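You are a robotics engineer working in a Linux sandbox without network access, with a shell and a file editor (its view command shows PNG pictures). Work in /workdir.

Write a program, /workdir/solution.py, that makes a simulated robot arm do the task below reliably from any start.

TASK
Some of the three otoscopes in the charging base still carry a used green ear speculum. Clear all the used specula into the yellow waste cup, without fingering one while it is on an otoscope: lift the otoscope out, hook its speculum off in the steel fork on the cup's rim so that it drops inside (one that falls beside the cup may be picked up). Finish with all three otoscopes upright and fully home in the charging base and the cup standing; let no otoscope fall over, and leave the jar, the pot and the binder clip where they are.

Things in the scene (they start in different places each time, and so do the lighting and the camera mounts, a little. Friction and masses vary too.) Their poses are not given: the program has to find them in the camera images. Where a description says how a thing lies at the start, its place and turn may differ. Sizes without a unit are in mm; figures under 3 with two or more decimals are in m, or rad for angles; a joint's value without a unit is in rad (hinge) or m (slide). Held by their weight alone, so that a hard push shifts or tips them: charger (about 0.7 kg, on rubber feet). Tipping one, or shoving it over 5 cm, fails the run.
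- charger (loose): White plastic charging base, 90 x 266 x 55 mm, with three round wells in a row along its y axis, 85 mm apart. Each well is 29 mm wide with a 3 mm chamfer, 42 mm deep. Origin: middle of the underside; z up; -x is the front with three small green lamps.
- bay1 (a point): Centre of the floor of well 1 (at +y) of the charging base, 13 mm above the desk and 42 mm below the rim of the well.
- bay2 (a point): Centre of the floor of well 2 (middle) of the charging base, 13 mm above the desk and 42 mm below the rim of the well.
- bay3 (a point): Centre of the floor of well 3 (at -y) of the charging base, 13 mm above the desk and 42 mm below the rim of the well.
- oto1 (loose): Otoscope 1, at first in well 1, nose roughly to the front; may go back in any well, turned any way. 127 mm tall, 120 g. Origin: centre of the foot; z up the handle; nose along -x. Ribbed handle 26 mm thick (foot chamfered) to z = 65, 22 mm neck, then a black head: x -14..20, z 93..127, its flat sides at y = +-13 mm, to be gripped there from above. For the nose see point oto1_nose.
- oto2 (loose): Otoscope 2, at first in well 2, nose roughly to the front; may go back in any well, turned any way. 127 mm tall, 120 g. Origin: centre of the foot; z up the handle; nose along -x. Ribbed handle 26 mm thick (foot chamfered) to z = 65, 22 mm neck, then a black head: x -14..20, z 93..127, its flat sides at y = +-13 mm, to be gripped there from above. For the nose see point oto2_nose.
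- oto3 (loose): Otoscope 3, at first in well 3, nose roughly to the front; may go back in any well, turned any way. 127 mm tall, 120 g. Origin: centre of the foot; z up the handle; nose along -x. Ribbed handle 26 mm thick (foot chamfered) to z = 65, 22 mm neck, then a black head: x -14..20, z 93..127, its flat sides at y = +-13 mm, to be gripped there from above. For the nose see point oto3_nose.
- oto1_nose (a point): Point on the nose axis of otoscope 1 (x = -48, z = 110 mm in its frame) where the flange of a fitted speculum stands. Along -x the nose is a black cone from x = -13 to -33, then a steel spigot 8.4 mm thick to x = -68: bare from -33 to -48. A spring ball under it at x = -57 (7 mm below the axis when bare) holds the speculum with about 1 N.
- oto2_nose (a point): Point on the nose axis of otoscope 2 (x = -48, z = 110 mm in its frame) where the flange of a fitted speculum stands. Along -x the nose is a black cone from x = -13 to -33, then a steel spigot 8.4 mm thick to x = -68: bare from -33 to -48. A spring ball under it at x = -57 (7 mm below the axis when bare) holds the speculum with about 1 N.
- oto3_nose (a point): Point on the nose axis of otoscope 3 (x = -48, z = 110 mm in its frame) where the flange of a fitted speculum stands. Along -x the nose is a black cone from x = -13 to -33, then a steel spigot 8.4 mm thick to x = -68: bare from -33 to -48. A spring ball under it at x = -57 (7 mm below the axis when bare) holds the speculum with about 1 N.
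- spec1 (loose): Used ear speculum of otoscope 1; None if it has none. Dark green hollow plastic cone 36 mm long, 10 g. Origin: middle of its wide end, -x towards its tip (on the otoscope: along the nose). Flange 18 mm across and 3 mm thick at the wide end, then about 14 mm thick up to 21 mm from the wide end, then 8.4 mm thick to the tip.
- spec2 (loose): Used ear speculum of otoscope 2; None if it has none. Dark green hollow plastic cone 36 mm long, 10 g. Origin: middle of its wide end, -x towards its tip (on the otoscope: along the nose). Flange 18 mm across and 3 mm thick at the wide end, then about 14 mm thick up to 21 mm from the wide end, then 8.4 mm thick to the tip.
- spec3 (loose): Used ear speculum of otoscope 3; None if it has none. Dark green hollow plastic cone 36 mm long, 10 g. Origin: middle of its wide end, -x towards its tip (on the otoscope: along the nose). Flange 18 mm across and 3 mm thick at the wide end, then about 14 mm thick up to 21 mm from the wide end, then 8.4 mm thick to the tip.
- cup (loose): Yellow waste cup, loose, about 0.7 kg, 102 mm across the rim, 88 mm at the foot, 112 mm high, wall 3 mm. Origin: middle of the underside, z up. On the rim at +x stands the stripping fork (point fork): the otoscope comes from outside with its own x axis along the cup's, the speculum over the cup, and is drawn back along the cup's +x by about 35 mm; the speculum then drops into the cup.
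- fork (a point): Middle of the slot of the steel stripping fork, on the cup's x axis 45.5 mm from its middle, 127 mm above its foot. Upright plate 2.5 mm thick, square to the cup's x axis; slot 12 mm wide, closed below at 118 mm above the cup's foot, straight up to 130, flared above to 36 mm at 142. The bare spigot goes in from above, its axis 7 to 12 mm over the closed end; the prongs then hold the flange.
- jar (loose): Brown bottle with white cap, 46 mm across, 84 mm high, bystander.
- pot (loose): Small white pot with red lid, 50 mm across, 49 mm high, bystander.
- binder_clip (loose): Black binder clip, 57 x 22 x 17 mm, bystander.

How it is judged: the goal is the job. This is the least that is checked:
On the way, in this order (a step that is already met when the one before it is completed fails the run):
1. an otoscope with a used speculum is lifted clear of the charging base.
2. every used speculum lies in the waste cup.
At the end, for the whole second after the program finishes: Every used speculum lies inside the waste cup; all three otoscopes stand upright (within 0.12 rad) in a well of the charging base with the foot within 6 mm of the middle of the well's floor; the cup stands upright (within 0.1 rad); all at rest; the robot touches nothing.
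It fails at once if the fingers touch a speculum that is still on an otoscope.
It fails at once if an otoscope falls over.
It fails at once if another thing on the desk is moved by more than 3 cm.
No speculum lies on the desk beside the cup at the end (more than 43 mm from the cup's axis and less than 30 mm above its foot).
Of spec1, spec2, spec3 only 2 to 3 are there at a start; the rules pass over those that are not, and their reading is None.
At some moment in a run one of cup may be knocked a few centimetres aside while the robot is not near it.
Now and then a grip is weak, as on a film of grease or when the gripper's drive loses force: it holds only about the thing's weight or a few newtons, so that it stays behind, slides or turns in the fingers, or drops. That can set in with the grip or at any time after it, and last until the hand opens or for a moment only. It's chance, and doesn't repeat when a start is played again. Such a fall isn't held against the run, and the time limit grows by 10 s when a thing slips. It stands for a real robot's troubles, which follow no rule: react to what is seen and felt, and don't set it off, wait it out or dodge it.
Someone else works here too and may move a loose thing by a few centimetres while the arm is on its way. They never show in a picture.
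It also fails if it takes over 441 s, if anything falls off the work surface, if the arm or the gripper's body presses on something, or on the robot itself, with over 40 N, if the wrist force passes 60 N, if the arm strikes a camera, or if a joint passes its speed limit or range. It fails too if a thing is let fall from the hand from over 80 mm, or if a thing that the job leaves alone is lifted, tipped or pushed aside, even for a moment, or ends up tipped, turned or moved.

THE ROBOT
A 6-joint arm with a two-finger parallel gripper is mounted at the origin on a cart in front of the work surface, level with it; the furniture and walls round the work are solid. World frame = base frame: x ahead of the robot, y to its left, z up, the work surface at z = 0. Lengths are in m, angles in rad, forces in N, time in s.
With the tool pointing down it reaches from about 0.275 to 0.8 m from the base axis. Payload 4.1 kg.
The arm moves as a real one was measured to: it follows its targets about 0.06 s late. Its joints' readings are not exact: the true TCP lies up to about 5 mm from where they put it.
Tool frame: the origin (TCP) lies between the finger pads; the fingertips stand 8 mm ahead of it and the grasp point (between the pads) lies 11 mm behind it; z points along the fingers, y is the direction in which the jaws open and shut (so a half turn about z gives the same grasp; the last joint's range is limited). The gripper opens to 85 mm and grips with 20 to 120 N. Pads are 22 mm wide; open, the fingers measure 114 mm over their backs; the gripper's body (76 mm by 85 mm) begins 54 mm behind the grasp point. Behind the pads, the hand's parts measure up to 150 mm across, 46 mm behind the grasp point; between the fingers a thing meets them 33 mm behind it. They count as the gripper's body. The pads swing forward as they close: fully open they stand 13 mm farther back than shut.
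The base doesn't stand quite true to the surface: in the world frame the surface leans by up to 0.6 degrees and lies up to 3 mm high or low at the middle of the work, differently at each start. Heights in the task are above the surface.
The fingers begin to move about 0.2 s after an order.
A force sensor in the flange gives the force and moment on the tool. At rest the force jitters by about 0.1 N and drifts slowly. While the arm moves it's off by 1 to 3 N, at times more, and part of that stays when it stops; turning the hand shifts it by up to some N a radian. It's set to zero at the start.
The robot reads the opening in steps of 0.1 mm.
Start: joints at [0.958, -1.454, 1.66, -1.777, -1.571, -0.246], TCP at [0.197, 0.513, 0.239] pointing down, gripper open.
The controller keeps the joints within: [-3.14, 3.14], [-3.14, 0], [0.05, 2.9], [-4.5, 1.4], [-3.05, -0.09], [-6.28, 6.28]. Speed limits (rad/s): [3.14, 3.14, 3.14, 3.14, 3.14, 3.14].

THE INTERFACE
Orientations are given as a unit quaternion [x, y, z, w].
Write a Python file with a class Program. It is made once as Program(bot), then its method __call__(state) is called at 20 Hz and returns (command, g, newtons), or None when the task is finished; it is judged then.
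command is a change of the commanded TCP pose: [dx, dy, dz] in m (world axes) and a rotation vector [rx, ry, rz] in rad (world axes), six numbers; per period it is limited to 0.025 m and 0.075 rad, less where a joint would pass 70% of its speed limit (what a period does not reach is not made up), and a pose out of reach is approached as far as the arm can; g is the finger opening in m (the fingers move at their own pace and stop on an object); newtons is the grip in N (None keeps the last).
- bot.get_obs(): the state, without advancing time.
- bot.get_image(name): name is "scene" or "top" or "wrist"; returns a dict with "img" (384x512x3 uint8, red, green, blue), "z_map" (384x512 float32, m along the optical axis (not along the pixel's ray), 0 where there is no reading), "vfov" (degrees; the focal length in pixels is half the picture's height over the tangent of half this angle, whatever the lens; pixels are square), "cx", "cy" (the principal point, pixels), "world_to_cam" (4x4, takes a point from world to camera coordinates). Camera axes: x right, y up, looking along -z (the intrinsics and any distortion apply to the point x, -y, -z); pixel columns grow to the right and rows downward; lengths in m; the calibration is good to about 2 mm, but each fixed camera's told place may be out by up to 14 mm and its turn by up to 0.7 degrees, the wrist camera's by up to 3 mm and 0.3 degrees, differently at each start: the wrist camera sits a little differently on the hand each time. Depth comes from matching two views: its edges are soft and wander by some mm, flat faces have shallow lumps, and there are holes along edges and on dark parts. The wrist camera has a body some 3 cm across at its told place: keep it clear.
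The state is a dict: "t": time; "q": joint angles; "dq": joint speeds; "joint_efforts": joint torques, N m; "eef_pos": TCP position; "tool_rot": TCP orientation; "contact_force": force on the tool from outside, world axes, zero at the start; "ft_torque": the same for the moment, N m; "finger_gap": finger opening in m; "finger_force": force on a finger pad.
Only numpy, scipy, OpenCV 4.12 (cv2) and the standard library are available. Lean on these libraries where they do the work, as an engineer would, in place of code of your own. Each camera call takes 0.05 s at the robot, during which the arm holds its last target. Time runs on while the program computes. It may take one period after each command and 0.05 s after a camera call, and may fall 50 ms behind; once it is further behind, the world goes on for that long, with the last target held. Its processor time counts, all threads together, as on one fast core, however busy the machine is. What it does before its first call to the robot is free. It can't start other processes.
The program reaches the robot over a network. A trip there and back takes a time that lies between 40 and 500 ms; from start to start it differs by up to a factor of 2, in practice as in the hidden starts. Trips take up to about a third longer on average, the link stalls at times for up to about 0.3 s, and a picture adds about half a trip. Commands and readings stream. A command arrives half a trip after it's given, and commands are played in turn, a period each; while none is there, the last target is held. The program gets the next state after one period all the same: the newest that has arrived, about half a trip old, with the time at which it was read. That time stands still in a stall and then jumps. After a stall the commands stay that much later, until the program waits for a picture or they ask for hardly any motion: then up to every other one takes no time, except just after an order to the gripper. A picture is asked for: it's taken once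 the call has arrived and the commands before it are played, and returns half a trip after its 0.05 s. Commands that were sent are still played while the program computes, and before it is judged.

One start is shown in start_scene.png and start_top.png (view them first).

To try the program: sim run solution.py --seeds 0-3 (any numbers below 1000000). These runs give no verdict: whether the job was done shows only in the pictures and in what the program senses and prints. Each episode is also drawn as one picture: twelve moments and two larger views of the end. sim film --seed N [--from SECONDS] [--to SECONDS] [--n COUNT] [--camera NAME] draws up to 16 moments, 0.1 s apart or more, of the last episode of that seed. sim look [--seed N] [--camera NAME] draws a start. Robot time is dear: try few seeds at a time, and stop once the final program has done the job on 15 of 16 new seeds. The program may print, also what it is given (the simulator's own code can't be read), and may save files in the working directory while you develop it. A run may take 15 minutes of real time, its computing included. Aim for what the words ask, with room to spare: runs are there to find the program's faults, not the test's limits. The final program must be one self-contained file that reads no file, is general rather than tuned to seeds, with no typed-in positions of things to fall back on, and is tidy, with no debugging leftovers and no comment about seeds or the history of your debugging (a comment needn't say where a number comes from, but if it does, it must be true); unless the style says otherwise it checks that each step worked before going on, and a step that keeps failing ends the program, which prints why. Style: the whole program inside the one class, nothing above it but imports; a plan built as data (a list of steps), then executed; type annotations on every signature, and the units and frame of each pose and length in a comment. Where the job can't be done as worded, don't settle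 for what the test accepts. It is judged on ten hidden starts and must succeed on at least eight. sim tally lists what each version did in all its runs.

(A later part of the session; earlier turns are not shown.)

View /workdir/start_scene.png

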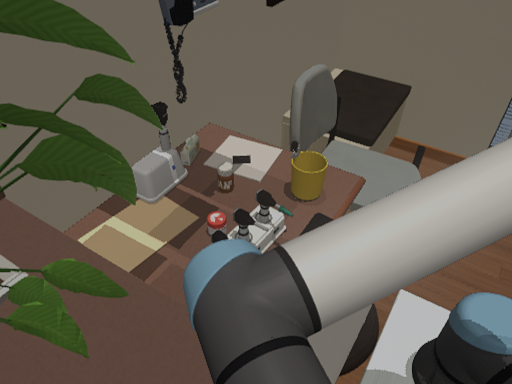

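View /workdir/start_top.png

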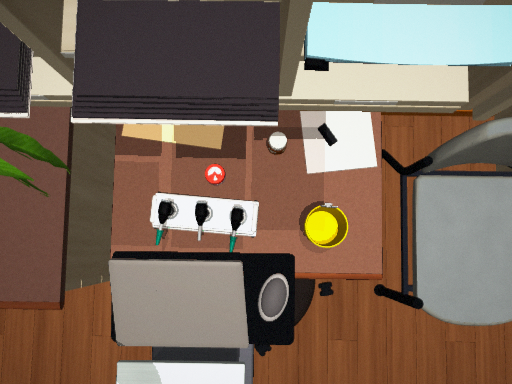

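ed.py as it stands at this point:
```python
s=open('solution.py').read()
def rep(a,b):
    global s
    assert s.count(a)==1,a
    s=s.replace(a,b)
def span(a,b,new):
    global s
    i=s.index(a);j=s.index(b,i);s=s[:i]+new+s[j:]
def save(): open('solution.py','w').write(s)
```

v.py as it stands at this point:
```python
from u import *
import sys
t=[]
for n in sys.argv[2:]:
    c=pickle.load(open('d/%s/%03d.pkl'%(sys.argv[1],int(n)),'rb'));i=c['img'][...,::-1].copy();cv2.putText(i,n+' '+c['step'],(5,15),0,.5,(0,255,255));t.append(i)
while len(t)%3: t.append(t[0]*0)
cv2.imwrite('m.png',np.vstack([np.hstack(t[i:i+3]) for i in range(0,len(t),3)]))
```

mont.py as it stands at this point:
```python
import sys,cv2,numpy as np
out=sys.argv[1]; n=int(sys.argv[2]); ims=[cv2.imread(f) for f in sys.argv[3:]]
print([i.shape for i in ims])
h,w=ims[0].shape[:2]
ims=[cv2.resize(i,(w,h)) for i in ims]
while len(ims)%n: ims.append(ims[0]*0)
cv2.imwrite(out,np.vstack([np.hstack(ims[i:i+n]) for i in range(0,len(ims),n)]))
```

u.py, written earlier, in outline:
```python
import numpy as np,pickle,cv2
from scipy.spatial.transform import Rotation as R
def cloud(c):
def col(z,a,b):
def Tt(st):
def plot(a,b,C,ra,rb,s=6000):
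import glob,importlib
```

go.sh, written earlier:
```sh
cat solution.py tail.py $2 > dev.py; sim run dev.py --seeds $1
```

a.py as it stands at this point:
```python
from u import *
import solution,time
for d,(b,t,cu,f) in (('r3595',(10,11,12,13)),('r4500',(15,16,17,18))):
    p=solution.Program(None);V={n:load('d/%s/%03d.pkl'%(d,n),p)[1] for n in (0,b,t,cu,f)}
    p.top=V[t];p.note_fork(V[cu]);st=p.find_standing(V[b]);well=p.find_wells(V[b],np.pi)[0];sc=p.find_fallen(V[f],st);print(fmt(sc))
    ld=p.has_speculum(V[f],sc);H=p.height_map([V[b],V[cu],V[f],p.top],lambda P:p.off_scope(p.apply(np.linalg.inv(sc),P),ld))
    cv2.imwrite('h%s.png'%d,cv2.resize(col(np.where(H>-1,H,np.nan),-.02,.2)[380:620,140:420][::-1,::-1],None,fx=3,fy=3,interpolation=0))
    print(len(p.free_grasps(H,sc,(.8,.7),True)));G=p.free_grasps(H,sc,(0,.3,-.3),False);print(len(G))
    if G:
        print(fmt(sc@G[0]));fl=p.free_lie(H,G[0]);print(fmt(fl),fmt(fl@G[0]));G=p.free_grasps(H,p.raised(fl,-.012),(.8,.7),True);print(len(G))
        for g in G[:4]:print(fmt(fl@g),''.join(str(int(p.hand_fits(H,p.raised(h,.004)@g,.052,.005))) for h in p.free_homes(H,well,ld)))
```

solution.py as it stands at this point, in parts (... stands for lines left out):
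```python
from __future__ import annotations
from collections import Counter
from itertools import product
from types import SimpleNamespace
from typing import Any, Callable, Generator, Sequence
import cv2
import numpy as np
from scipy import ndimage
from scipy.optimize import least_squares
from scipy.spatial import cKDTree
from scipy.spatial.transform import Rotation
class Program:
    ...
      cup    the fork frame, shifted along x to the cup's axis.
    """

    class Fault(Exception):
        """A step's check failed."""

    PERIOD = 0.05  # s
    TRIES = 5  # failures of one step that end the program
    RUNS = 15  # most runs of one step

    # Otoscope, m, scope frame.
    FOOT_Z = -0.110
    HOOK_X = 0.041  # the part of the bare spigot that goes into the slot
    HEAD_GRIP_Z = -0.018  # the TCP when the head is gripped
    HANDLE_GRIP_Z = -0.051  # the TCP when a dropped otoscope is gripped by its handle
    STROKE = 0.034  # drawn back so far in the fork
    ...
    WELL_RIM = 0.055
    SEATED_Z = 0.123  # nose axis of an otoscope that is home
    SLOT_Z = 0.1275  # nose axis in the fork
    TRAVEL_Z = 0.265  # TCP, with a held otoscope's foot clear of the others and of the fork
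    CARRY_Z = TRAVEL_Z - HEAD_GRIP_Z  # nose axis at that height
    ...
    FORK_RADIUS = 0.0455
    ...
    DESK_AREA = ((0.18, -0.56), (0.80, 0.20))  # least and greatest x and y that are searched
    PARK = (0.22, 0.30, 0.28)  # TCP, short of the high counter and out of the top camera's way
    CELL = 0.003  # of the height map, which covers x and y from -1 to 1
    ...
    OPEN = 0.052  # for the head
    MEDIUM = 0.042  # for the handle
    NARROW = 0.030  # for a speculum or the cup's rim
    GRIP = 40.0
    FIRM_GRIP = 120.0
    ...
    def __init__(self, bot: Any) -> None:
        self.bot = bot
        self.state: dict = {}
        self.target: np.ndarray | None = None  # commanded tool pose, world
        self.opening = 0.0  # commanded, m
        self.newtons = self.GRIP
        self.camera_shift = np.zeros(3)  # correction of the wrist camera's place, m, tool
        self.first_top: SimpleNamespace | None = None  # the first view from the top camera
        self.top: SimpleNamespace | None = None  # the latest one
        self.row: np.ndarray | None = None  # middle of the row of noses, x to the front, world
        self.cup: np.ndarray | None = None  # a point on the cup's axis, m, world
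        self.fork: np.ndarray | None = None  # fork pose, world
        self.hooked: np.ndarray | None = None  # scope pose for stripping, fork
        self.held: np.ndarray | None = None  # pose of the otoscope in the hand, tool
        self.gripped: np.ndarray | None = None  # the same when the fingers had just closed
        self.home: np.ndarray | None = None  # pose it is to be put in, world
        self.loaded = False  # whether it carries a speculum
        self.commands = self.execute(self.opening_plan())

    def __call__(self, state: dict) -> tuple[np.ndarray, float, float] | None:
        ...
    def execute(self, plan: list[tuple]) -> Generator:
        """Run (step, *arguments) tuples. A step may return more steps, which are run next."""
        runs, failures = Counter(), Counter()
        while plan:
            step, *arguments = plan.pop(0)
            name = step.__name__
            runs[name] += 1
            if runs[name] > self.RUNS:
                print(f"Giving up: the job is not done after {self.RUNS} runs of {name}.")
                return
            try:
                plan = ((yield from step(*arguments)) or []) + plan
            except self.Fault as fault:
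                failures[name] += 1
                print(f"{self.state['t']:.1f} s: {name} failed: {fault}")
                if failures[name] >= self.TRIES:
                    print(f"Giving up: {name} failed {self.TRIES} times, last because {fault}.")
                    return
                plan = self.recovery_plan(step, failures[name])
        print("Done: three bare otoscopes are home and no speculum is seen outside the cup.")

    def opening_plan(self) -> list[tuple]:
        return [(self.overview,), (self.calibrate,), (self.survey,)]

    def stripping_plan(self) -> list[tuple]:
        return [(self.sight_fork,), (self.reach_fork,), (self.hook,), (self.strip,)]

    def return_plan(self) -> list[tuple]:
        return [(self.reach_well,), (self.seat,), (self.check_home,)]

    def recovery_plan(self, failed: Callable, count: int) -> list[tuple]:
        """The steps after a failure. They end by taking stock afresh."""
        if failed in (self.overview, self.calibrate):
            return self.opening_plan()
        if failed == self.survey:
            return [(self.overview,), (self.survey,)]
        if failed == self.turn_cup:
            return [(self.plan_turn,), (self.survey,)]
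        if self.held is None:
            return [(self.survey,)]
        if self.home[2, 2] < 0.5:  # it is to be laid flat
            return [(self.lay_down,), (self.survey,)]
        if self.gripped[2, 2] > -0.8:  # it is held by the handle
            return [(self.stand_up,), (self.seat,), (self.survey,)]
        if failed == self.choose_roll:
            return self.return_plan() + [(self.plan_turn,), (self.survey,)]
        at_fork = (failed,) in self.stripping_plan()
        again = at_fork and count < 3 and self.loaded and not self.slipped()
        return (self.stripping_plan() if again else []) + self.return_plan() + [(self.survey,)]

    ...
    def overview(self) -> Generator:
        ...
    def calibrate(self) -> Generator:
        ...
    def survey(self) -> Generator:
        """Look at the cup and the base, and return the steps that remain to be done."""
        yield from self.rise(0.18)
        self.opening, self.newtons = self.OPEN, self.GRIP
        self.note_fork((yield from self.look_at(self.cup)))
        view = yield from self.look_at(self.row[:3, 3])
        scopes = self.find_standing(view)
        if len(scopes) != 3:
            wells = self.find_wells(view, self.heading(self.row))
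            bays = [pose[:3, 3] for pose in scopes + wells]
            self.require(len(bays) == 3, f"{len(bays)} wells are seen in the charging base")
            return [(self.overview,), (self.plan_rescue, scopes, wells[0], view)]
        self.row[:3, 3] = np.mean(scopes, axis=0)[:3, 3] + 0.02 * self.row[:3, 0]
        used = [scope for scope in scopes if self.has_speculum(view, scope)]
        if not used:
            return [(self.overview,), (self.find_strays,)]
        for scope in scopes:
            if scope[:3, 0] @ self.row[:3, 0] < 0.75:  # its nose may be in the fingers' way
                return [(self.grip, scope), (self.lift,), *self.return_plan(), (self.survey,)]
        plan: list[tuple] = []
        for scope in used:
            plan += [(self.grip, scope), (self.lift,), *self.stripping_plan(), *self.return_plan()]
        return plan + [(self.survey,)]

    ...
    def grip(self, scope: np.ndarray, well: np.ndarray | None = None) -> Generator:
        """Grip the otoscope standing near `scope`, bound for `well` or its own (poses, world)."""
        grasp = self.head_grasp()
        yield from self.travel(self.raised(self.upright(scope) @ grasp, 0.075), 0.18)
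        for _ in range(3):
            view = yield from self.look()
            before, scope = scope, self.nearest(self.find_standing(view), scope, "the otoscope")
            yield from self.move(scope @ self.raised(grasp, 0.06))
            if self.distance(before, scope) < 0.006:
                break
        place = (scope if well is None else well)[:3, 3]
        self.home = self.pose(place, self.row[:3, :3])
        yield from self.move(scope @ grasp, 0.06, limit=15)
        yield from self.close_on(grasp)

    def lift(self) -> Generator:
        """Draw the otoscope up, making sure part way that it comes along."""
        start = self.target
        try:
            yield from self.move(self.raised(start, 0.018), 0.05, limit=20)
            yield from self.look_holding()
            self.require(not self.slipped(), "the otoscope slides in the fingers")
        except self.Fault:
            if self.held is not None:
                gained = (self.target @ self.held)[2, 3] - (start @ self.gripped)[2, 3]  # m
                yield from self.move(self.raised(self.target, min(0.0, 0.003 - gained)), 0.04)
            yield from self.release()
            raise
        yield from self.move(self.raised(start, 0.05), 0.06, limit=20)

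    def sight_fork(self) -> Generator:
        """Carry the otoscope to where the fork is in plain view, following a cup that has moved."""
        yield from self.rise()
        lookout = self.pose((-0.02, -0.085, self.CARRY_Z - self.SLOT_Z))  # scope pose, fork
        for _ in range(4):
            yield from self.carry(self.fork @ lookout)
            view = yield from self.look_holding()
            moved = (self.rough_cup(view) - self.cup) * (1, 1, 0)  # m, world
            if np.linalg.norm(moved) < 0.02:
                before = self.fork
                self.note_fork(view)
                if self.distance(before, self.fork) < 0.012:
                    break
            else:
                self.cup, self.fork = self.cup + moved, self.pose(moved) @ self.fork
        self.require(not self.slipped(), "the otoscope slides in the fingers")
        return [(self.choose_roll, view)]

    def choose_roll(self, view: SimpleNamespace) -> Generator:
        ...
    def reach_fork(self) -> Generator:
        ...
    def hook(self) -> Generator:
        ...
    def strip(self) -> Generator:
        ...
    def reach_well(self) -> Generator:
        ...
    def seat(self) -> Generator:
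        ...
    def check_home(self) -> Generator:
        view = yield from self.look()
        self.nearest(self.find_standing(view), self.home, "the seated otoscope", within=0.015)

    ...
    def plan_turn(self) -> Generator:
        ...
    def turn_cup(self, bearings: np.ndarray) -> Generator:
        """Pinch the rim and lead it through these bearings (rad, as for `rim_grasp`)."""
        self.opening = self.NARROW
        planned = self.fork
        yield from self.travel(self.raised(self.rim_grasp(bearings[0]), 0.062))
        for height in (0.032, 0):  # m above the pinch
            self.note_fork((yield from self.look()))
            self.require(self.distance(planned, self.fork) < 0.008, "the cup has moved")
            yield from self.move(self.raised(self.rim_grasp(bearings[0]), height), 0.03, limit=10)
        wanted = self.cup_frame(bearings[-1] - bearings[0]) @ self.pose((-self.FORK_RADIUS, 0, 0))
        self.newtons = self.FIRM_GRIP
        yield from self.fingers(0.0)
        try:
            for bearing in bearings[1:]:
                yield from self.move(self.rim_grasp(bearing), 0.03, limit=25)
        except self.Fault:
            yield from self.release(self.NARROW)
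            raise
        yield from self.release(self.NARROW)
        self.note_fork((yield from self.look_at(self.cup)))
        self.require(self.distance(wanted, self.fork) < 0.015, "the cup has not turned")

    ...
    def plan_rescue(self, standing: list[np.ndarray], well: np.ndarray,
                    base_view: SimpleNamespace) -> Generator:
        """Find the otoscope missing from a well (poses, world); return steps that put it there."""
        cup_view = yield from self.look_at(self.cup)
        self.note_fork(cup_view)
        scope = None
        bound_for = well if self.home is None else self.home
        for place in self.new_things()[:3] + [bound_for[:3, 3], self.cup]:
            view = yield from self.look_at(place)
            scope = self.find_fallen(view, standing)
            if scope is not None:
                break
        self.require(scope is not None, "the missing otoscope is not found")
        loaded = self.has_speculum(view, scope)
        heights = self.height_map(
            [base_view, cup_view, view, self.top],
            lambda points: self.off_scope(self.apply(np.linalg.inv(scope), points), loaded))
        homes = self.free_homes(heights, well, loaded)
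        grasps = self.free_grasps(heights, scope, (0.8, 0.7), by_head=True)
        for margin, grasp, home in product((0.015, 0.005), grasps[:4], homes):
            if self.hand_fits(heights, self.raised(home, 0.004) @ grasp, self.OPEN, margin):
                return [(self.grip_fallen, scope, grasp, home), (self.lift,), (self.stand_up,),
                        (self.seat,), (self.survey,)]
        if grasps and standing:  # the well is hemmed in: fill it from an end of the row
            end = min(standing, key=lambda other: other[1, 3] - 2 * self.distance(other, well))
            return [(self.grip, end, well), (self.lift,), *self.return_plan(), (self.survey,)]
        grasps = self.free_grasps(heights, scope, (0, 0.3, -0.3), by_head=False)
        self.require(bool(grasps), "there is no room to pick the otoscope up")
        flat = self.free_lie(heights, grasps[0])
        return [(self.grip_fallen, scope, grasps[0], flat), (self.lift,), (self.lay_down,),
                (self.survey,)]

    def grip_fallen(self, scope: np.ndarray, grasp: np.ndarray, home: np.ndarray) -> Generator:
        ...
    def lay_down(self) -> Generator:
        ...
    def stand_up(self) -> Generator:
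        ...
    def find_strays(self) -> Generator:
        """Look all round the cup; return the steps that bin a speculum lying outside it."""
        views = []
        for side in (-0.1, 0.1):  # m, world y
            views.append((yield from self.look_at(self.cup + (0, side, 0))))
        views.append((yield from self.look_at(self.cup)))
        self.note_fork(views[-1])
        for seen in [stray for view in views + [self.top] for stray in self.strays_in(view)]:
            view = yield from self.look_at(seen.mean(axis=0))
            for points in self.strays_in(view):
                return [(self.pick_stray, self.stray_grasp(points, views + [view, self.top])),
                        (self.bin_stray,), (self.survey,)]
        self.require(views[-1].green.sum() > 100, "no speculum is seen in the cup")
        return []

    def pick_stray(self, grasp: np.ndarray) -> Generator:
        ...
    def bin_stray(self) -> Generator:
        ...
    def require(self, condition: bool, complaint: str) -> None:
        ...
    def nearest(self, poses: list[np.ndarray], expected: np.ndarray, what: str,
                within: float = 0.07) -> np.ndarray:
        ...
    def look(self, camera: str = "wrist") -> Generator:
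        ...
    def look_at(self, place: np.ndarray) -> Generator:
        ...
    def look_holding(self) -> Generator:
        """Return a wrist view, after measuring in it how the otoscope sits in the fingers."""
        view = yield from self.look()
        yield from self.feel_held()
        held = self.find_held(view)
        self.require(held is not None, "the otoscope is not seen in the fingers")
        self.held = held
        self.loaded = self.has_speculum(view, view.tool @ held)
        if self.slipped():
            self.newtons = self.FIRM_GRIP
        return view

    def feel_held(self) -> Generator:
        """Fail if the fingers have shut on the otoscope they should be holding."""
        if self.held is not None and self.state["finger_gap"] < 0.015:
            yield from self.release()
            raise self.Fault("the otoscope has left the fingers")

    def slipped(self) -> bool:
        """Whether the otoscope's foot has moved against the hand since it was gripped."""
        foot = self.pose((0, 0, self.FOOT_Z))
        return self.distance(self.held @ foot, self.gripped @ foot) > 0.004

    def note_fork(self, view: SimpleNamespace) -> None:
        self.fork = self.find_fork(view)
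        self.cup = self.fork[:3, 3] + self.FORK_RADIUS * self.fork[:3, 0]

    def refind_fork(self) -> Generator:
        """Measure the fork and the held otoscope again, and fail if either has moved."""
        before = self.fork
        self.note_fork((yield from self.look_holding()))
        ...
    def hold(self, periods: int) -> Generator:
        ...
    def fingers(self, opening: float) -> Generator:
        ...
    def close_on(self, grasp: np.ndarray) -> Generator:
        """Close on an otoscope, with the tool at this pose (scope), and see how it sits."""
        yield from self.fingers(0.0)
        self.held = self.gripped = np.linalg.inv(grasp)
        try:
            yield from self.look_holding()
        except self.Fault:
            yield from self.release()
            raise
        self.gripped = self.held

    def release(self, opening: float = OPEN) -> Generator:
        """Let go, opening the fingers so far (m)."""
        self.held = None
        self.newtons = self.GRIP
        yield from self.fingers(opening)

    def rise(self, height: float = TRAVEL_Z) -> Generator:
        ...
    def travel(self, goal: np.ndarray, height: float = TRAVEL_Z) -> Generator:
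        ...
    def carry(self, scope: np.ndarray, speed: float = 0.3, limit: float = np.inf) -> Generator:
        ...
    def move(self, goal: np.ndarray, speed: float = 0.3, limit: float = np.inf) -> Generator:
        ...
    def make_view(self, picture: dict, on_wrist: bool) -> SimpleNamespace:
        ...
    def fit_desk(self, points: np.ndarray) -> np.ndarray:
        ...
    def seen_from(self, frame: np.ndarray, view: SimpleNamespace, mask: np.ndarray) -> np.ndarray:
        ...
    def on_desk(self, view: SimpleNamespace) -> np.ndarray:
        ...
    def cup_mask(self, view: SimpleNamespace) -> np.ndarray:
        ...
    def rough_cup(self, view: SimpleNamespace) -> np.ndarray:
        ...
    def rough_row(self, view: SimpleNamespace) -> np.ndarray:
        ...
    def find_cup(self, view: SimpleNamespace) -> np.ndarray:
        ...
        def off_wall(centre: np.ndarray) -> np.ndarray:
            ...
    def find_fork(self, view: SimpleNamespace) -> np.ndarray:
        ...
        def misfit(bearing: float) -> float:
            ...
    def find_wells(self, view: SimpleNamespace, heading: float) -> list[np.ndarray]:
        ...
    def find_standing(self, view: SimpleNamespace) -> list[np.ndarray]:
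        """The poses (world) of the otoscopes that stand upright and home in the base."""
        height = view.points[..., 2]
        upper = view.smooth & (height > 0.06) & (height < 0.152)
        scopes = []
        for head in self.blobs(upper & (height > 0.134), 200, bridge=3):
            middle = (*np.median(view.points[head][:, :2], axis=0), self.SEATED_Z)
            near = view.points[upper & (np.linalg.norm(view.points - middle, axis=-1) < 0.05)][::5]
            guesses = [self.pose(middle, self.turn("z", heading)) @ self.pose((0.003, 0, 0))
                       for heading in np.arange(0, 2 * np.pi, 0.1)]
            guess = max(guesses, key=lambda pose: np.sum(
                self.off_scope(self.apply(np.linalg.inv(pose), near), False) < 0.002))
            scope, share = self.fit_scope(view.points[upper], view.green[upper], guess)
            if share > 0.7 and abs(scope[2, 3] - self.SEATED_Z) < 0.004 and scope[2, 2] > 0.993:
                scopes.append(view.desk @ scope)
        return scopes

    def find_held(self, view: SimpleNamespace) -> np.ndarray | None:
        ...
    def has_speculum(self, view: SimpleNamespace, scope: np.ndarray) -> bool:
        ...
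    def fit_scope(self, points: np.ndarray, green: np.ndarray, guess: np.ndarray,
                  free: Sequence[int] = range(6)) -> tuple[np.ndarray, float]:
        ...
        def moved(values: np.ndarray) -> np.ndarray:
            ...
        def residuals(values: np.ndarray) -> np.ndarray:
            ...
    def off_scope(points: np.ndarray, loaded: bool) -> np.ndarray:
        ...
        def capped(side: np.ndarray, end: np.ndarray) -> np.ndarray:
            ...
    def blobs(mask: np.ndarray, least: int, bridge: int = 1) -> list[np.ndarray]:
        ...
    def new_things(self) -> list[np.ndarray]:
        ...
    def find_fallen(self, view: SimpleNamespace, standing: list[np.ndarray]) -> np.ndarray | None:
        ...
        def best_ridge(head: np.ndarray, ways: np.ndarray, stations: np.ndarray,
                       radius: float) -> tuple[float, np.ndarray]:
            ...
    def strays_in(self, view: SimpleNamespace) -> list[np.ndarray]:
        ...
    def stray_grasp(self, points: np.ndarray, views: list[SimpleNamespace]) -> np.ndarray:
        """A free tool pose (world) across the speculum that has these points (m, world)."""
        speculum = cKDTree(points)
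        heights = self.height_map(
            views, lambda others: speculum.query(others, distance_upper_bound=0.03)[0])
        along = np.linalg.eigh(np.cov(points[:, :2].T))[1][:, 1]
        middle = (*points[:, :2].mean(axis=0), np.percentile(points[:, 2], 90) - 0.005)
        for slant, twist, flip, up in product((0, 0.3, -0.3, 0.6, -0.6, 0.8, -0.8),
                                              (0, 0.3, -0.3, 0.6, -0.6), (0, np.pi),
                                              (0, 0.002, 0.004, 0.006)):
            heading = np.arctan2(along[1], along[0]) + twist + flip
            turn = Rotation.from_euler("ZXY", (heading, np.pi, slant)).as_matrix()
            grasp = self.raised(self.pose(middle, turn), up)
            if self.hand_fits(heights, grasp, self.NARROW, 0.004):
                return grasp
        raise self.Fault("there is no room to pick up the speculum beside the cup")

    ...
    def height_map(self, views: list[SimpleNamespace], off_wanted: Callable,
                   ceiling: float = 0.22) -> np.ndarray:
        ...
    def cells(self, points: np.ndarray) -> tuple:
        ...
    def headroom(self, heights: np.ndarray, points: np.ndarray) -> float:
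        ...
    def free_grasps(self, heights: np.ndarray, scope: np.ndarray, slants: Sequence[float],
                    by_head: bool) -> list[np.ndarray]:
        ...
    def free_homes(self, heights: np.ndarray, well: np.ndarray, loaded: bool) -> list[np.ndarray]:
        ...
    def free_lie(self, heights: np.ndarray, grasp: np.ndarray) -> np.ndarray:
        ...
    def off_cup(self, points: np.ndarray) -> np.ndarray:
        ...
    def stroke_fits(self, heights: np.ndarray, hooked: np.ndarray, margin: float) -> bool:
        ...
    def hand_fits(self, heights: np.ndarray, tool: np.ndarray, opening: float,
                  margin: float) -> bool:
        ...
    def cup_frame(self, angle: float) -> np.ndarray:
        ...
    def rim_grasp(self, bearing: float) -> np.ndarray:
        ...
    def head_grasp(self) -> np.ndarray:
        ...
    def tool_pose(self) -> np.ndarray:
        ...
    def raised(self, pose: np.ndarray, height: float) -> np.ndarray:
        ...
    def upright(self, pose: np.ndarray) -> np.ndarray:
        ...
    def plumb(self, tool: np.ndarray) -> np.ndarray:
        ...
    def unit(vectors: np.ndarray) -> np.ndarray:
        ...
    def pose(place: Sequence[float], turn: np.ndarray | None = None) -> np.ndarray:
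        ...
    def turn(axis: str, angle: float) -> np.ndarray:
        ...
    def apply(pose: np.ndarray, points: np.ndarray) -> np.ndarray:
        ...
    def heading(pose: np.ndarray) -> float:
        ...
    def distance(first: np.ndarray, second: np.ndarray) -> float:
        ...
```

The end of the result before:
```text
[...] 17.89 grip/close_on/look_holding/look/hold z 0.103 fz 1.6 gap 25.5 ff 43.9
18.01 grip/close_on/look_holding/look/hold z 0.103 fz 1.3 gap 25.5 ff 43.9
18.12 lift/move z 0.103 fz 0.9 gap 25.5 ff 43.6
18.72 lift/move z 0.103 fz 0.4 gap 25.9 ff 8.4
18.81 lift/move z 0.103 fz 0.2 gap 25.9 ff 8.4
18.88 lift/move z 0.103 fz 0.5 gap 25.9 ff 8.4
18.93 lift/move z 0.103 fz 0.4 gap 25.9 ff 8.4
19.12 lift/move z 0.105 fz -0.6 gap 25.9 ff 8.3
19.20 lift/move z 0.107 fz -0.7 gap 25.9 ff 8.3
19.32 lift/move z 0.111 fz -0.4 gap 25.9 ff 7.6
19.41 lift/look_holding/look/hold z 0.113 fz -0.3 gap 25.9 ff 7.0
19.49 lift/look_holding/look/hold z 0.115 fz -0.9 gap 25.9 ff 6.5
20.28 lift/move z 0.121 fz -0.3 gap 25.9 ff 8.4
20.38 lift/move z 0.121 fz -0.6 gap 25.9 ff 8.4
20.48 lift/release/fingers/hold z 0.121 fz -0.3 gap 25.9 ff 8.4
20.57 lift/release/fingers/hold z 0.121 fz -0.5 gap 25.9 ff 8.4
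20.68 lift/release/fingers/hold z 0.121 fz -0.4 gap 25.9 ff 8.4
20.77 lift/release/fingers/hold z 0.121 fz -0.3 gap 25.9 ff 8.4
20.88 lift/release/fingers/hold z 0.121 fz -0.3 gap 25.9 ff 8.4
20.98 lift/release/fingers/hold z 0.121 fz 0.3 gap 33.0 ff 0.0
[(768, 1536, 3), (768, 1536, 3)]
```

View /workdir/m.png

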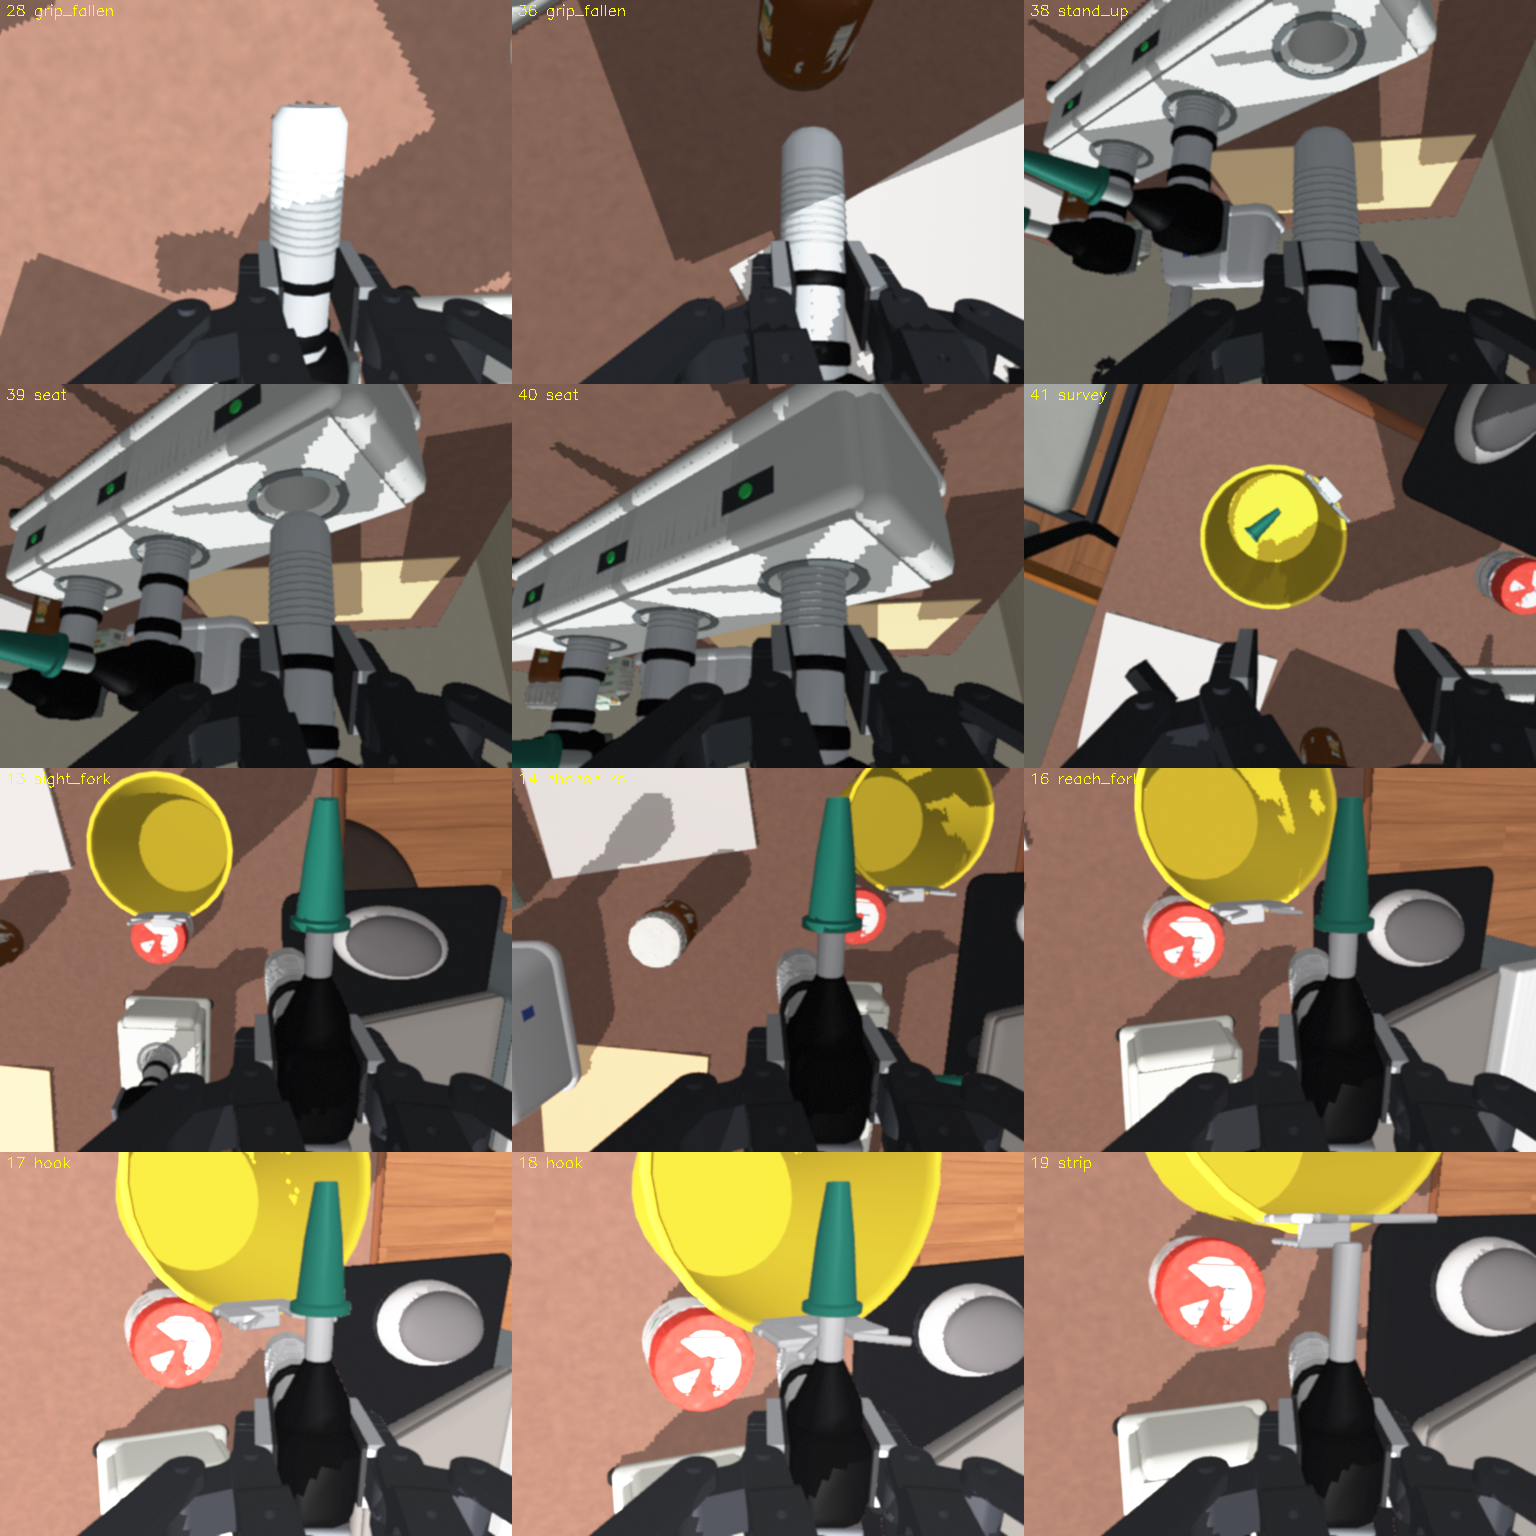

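```bash
cd /workdir; python3 - <<'E'
from ed import *
import ed
rep('''        planned = self.fork
''','')
rep('''            self.note_fork((yield from self.look()))
            self.require(self.distance(planned, self.fork) < 0.008, "the cup has moved")
''','''            view = yield from self.look()
            cup = self.apply(view.desk, np.r_[self.find_cup(view), self.SLOT_Z])  # m, world
            self.require(np.linalg.norm(cup - self.cup) < 0.005, "the cup has moved")
''')
ed.s=ed.s.replace('self.require(not self.slipped(), "the otoscope slides in the fingers")','self.require_good_grip()')
rep('''            raise
        yield from self.move(self.raised(start, 0.05), 0.06, limit=20)
''','''            raise

    def draw_out(self) -> Generator:
        """Raise the otoscope out of its well to carrying height."""
        yield from self.move(self.raised(self.target, 0.032), 0.06, limit=20)
        self.require_good_grip()
        yield from self.rise()
        self.require_good_grip()
''')
rep('"""Draw the otoscope up, making sure part way that it comes along."""','"""Lift the otoscope a little, and set it down again unless it comes along firmly."""')
rep('''    def stripping_plan(''','''    def taking_plan(self, scope: np.ndarray, well: np.ndarray | None = None) -> list[tuple]:
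        """The poses (world) are as for `grip`."""
        return [(self.grip, scope, well), (self.lift,), (self.draw_out,)]

    def stripping_plan(''')
rep("[(self.grip, scope), (self.lift,), *self.return_plan(), (self.survey,)]","self.taking_plan(scope) + self.return_plan() + [(self.survey,)]")
rep("[(self.grip, scope), (self.lift,), *self.stripping_plan(), *self.return_plan()]","self.taking_plan(scope) + self.stripping_plan() + self.return_plan()")
rep("[(self.grip, end, well), (self.lift,), *self.return_plan(), (self.survey,)]","self.taking_plan(end, well) + self.return_plan() + [(self.survey,)]")
rep('''        if failed == self.choose_roll:''','''        if failed == self.draw_out:
            return [(self.seat,), (self.check_home,), (self.survey,)]
        if failed == self.choose_roll:''')
rep('''        place = (scope if well is None else well)[:3, 3]
        self.home = self.pose(place, self.row[:3, :3])
''','''        foot = self.apply(scope if well is None else well, np.array([0, 0, self.FOOT_Z]))  # world
        self.home = self.raised(self.pose(foot, self.row[:3, :3]), -self.FOOT_Z)
''')
rep('''        if self.slipped():
            self.newtons = self.FIRM_GRIP
''','''        foot = self.pose((0, 0, self.FOOT_Z))  # scope
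        if self.distance(held @ foot, self.gripped @ foot) > 0.005:
            self.slipping, self.newtons = True, self.FIRM_GRIP
''')
span('    def feel_held','    def note_fork','''    def feel_held(self) -> Generator:
        """Fail if the fingers have lost the otoscope; squeeze harder if their force has sagged."""
        if self.held is None:
            return
        if self.state["finger_gap"] < 0.015:
            yield from self.release()
            raise self.Fault("the otoscope has left the fingers")
        if self.state["finger_force"] < self.GRIP / 2:
            self.slipping, self.newtons = True, self.FIRM_GRIP

    def require_good_grip(self) -> None:
        self.require(not self.slipping, "the grip on the otoscope is weak")

''')
rep("not self.slipped()","not self.slipping")
rep("carries a speculum\n","carries a speculum\n        self.slipping = False  # whether the present grip has shown weakness\n")
span("        self.held = self.gripped = np.linalg.inv(grasp)","    def release",'''        self.held, self.gripped, self.slipping = np.linalg.inv(grasp), None, False
        try:
            yield from self.look_holding()
            self.require_good_grip()
        except self.Fault:
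            yield from self.release()
            raise

''')
rep('''        self.held = held
''','''        self.held = held
        self.gripped = held if self.gripped is None else self.gripped
''')
rep('''or []) + plan
''','''or []) + plan
                failures[name] = 0
''')
rep("# failures of one step that end","# failures of one step in a row that end")
save()
E
cat > t_stray.py <<'E'
B2=Program
class Program(B2):
    once=True
    def choose_roll(s,v):
        if s.once:
            s.hooked=s.pose((.041,0,0),s.turn('z',np.pi));s.STROKE=-.029;return
        return (yield from super().choose_roll(v))
    def strip(s):
        yield from super().strip()
        s.once=False;s.STROKE=.034
E
rm -rf d/r*; sh go.sh 9 t_turn.py; sh go.sh 4-5 t_stray.py; sim tally
```

```text
seed 9: ran (119.42 s, 1.4 s of it while the program computed)
  peaks (forces smoothed over 0.04 s; joint_speed as a share of its limit): {'wrist_N': 4.33, 'joint_speed': 0.51}; upsets: ['cup was moved 22 mm at 44.4 s', 'cup knocked at 46.0 s']
  printed:
    /workdir/d/r7370
    21.6 s: choose_roll failed: TEST blocked
    45.2 s: turn_cup failed: the cup has moved
seed 9 drawn, picture: /workdir/pics/film_21_9.png
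1 run
seed 4: ran (219.42 s, 3.3 s of it while the program computed)
  peaks (forces smoothed over 0.04 s; joint_speed as a share of its limit): {'wrist_N': 3.97, 'joint_speed': 0.51}
  printed:
    /workdir/d/r1751
    123.3 s: find_strays failed: there is no room to pick up the speculum beside the cup
    128.7 s: survey failed: 4 wells are seen in the charging base
    156.3 s: find_strays failed: there is no room to pick up the speculum beside the cup
    176.8 s: find_strays failed: there is no room to pick up the speculum beside the cup
    197.2 s: find_strays failed: there is no room to pick up the speculum beside the cup
    217.7 s: find_strays failed: there is no room to pick up the speculum beside the cup
    Giving up: find_strays failed 5 times, last because there is no room to pick up the speculum beside the cup.
seed 5: ran (208.19 s, 3.81 s of it while the program computed)
  peaks (forces smoothed over 0.04 s; joint_speed as a share of its limit): {'wrist_N': 3.87, 'joint_speed': 0.47}; upsets: ['cup knocked at 22.8 s']
  printed:
    /workdir/d/r3190
    127.5 s: find_strays failed: there is no room to pick up the speculum beside the cup
    147.4 s: find_strays failed: there is no room to pick up the speculum beside the cup
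    166.9 s: find_strays failed: there is no room to pick up the speculum beside the cup
    186.8 s: find_strays failed: there is no room to pick up the speculum beside the cup
    206.4 s: find_strays failed: there is no room to pick up the speculum beside the cup
    Giving up: find_strays failed 5 times, last because there is no room to pick up the speculum beside the cup.
seed 4 drawn, picture: /workdir/pics/film_23_4.png
seed 5 drawn, picture: /workdir/pics/film_23_5.png
2 run
version 1, p0.py: 1 runs, on seeds 1; peak wrist force 0 N, highest fall 0 mm, largest shift of a thing to be left alone 0 mm
version 2, p1.py: 2 runs, on seeds 1-2; peak wrist force 4 N, highest fall 0 mm, largest shift of a thing to be left alone 0 mm
version 3, dev.py: 1 runs, on seeds 1; peak wrist force 4 N, highest fall 98 mm, largest shift of a thing to be left alone 0 mm
version 4, dev.py: 6 runs, on seeds 2-7; peak wrist force 4 N, highest fall 100 mm, largest shift of a thing to be left alone 0 mm
version 5, dev.py: 4 runs, on seeds 7-10; peak wrist force 5 N, highest fall 98 mm, largest shift of a thing to be left alone 0 mm
version 6, dev.py: 1 runs, on seeds 9; peak wrist force 61 N, highest fall 1 mm, largest shift of a thing to be left alone 0 mm
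version 7, dev.py: 2 runs, on seeds 11-12; peak wrist force 4 N, highest fall 94 mm, largest shift of a thing to be left alone 3 mm
version 8, dev.py: 1 runs, on seeds 9; peak wrist force 3 N, highest fall 1 mm, largest shift of a thing to be left alone 0 mm
version 9, dev.py: 1 runs, on seeds 11; peak wrist force 4 N, highest fall 95 mm, largest shift of a thing to be left alone 0 mm
version 10, dev.py: 1 runs, on seeds 12; peak wrist force 9 N, highest fall 98 mm, largest shift of a thing to be left alone 3 mm
version 11, dev.py: 1 runs, on seeds 9; peak wrist force 4 N, highest fall 94 mm, largest shift of a thing to be left alone 0 mm
version 12, dev.py: 2 runs, on seeds 4-5; peak wrist force 4 N, highest fall 107 mm, largest shift of a thing to be left alone 0 mm
The program as it stands hasn't run.
```

```bash
cd /workdir; grep -A1 turn_cup d/r7370/txt | tail -8; grep -E '^128.7' d/r1751/txt; l(){ grep find_strays d/$1/txt | head -4 | cut -d' ' -f3 | tr '\n' ' '; }; echo $(l r1751) $(l r3190)
python3 v.py r1751 $(l r1751) $(grep -E '^128.7 VIEW' d/r1751/txt | cut -d' ' -f3); mv m.png m0.png; python3 v.py r3190 $(l r3190); python3 mont.py m.png 1 m0.png m.png
```

View /workdir/m.png

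```text
45.2 VIEW 16 turn_cup gap 30.0 ff 0 lag 0.1 [-1.5  3.   0.3]
49.0 VIEW 17 plan_turn gap 30.0 ff 0 lag 0.1 [-4.8  2.9 -0.1]
--
56.8 VIEW 20 turn_cup gap 30.0 ff 0 lag 0.1 [-2.   2.5 -0.5]
59.4 VIEW 21 turn_cup gap 30.0 ff 0 lag 0.1 [-1.8  2.5 -0.6]
72.0 VIEW 22 turn_cup gap 30.0 ff 0 lag 0.0 [-4.6  2.6 -0.2]
72.0     fork [ 455.9 -356.8  125.8] [ -0.5   0.3 -45.6]
128.7 VIEW 41 survey gap 52.0 ff 0 lag 0.1 [5.3 0.  0.2]
128.7     stand [571.7 -25.4 123.7] [  0.8  -0.3 173.8]
128.7     stand [574.6  58.3 123.3] [ -0.4  -0.7 170.5]
128.7     stand [ 566.9 -111.7  123.8] [  0.3  -0.8 174.6]
128.7     stand [ 566.9 -111.7  123.8] [  0.1  -0.6 174.3]
36 37 38 39 37 38 39 40
[(768, 1536, 3), (768, 1536, 3)]
```

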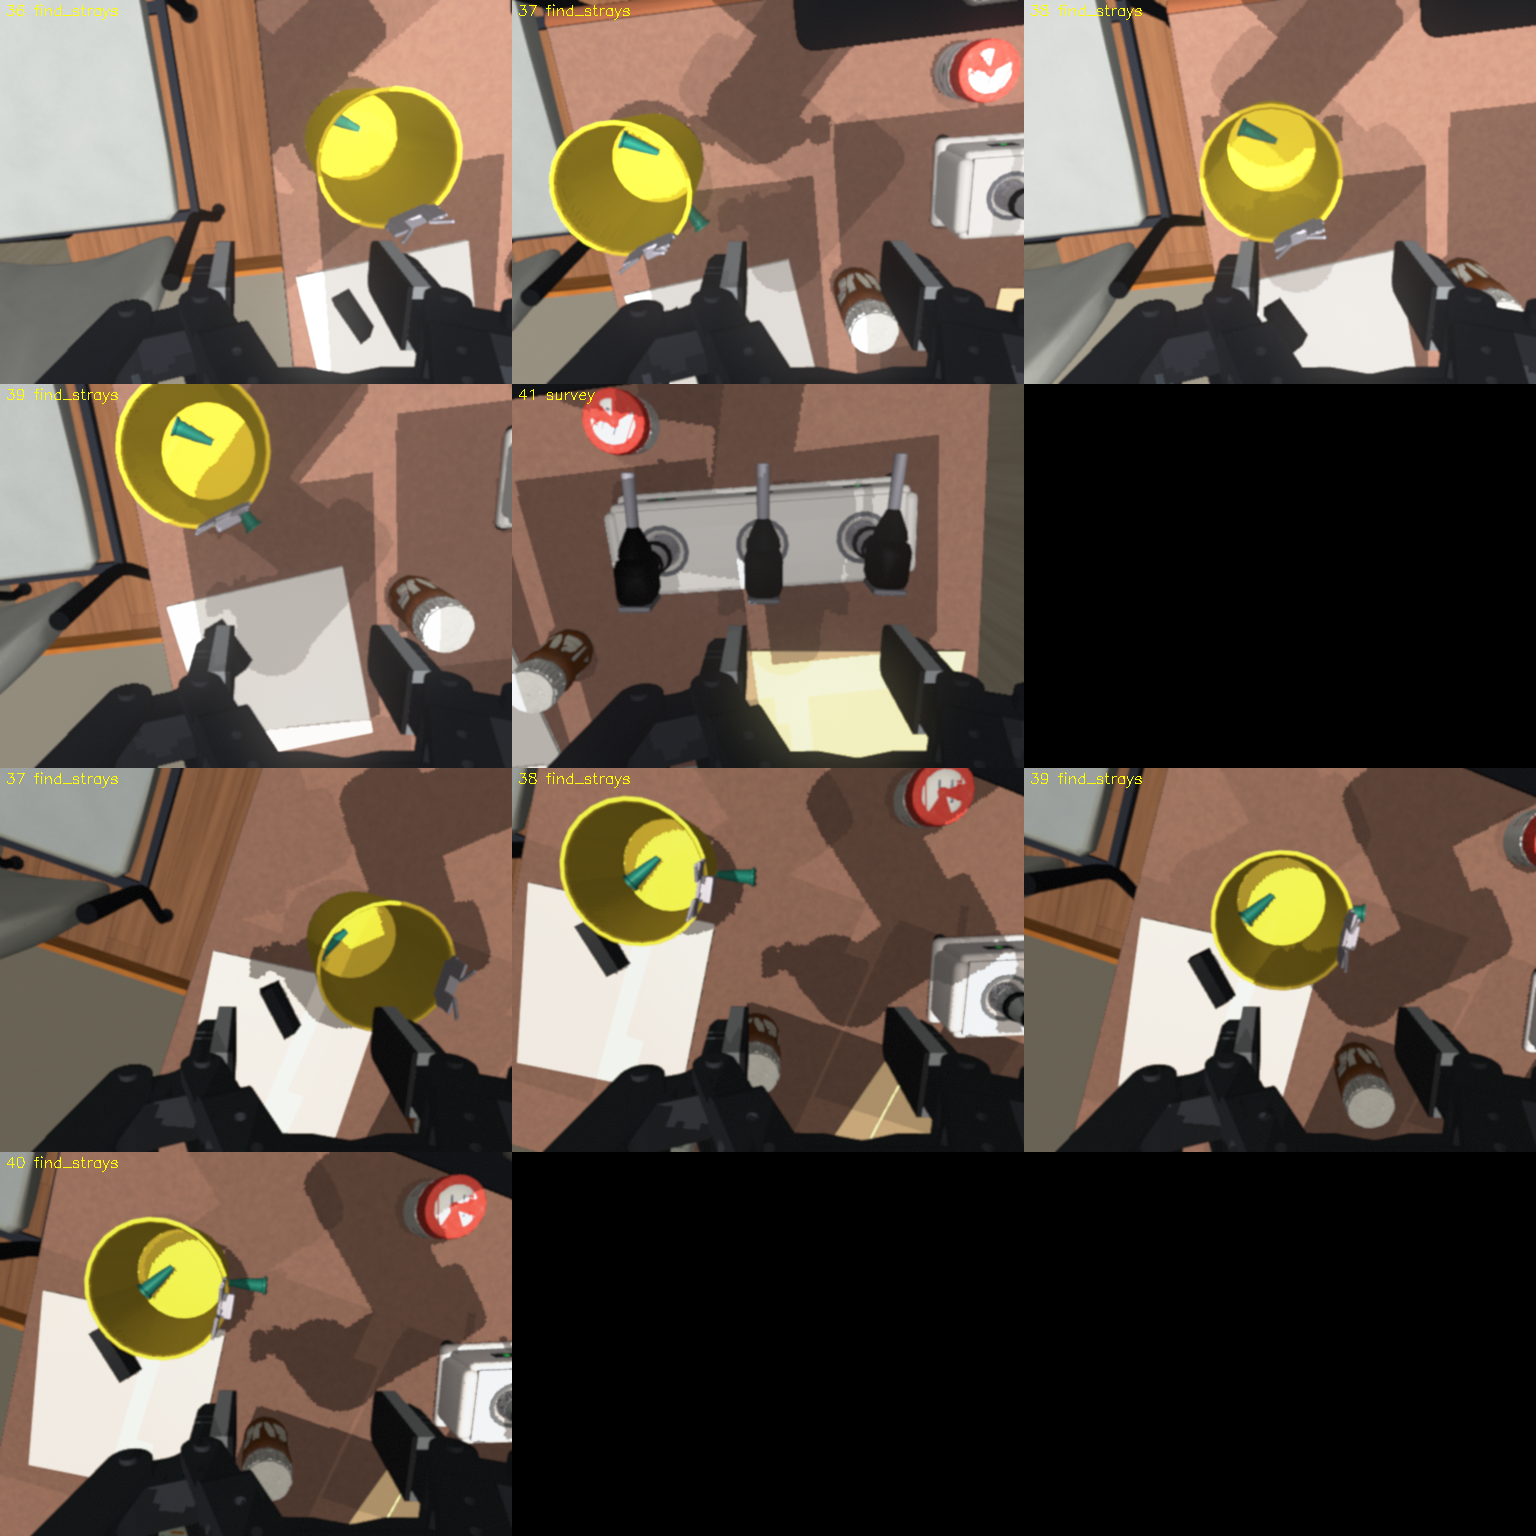

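```bash
cd /workdir; python3 - <<'E'
from ed import *
span("        middle = (*points[:, :2].mean(axis=0), np.percentile","        raise self.Fault(\"there is no room to pick up the spec",'''        middle = np.r_[points[:, :2].mean(axis=0), np.percentile(points[:, 2], 90) - 0.011]
        for slant, twist, shift, flip, up in product(
                (0, 0.25, -0.25, 0.45, -0.45, 0.65, -0.65), (0, 0.3, -0.3, 0.6, -0.6),
                (0, 0.005, -0.005, 0.01, -0.01), (0, np.pi), (0.0005, 0.0025)):
            heading = np.arctan2(along[1], along[0]) + twist + flip
            turn = Rotation.from_euler("ZXY", (heading, np.pi, slant)).as_matrix()
            lowest = self.pose(middle + (*(shift * along), up), turn)  # edge of the fingertips
            grasp = lowest @ self.pose((0.011 * np.sign(slant), 0, -0.008))
            if self.hand_fits(heights, grasp, self.NARROW, 0.004):
                return grasp
''')
rep('''            view = yield from self.look_at(seen.mean(axis=0))
''','''            place = seen.mean(axis=0)  # m, world
            view = yield from self.look_at(place + 0.05 * self.unit((place - self.cup) * (1, 1, 0)))
''')
rep('''            if share > 0.7 and abs(scope[2, 3] - self.SEATED_Z) < 0.004 and scope[2, 2] > 0.993:
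                scopes.append(view.desk @ scope)
''','''            seated = abs(scope[2, 3] - self.SEATED_Z) < 0.004 and scope[2, 2] > 0.993
            scope = view.desk @ scope
            if share > 0.7 and seated and all(self.distance(scope, s) > 0.03 for s in scopes):
                scopes.append(scope)
''')
rep("(height > 0.134), 200, bridge=3)","(height > 0.134), 120, bridge=9)")
save()
E
cat > a.py <<'E'
from u import *
import solution,time
for d,ns,k in (('r1751',(35,36,37,38,39),2),('r3190',(36,37,38,39,40),2)):
    p=solution.Program(None);V=[load('d/%s/%03d.pkl'%(d,n),p)[1] for n in ns]
    p.top=V[0];p.note_fork(V[3]);P=p.strays_in(V[k])[0];print(P.mean(0),p.cup,np.percentile(P[:,2],90),p.apply(V[k].desk,np.r_[P.mean(0)[:2],0]))
    t=time.time()
    try: print(fmt(p.stray_grasp(P,V)))
    except Exception as e: print(e)
    print(time.time()-t)
from collections import Counter
C=Counter();mn=[]
for f in sorted(glob.glob('d/r*/0*.pkl')):
    c=pickle.load(open(f,'rb'))
    if c['step'] in('survey','grip','check_home') and c['held'] is None:
        p,v,c=load(f);S=p.find_standing(v);C[c['step'],len(S)]+=1;mn+=[s[2,2] for s in S]
        if len(S)==3: h=v.points[...,2];print([b.sum() for b in p.blobs(v.smooth&(h>.134)&(h<.152),120,9)][-1],end=' ')
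print(C,np.degrees(np.arccos(sorted(mn)[:8])))
E
python3 a.py
```

```text
[ 0.5717 -0.3947  0.0144] [ 0.509  -0.425   0.1294] 0.017430203944134914 [ 0.5717 -0.3947  0.0015]
[ 576.  -394.4   20.9] [-180.   -25.8 -133.5]
0.1545546054840088
[ 0.5767 -0.3008  0.0068] [ 0.5914 -0.3664  0.1218] 0.010878222504506822 [ 0.5767 -0.3008 -0.0052]
[ 575.  -295.    15.4] [180.  -37.2 -74.1]
0.18974828720092773
936 2062 1903 1173 1097 1093 1105 1094 1142 1325 2348 2347 1117 1161 1186 1280 1204 1320 1342 2263 2387 Counter({('survey', 3): 15, ('survey', 0): 14, ('grip', 3): 3, ('check_home', 3): 3, ('grip', 2): 3, ('check_home', 2): 3, ('survey', 1): 1}) [3.6325 2.8082 2.7283 2.6812 2.6779 2.6359 2.2998 2.2016]
```

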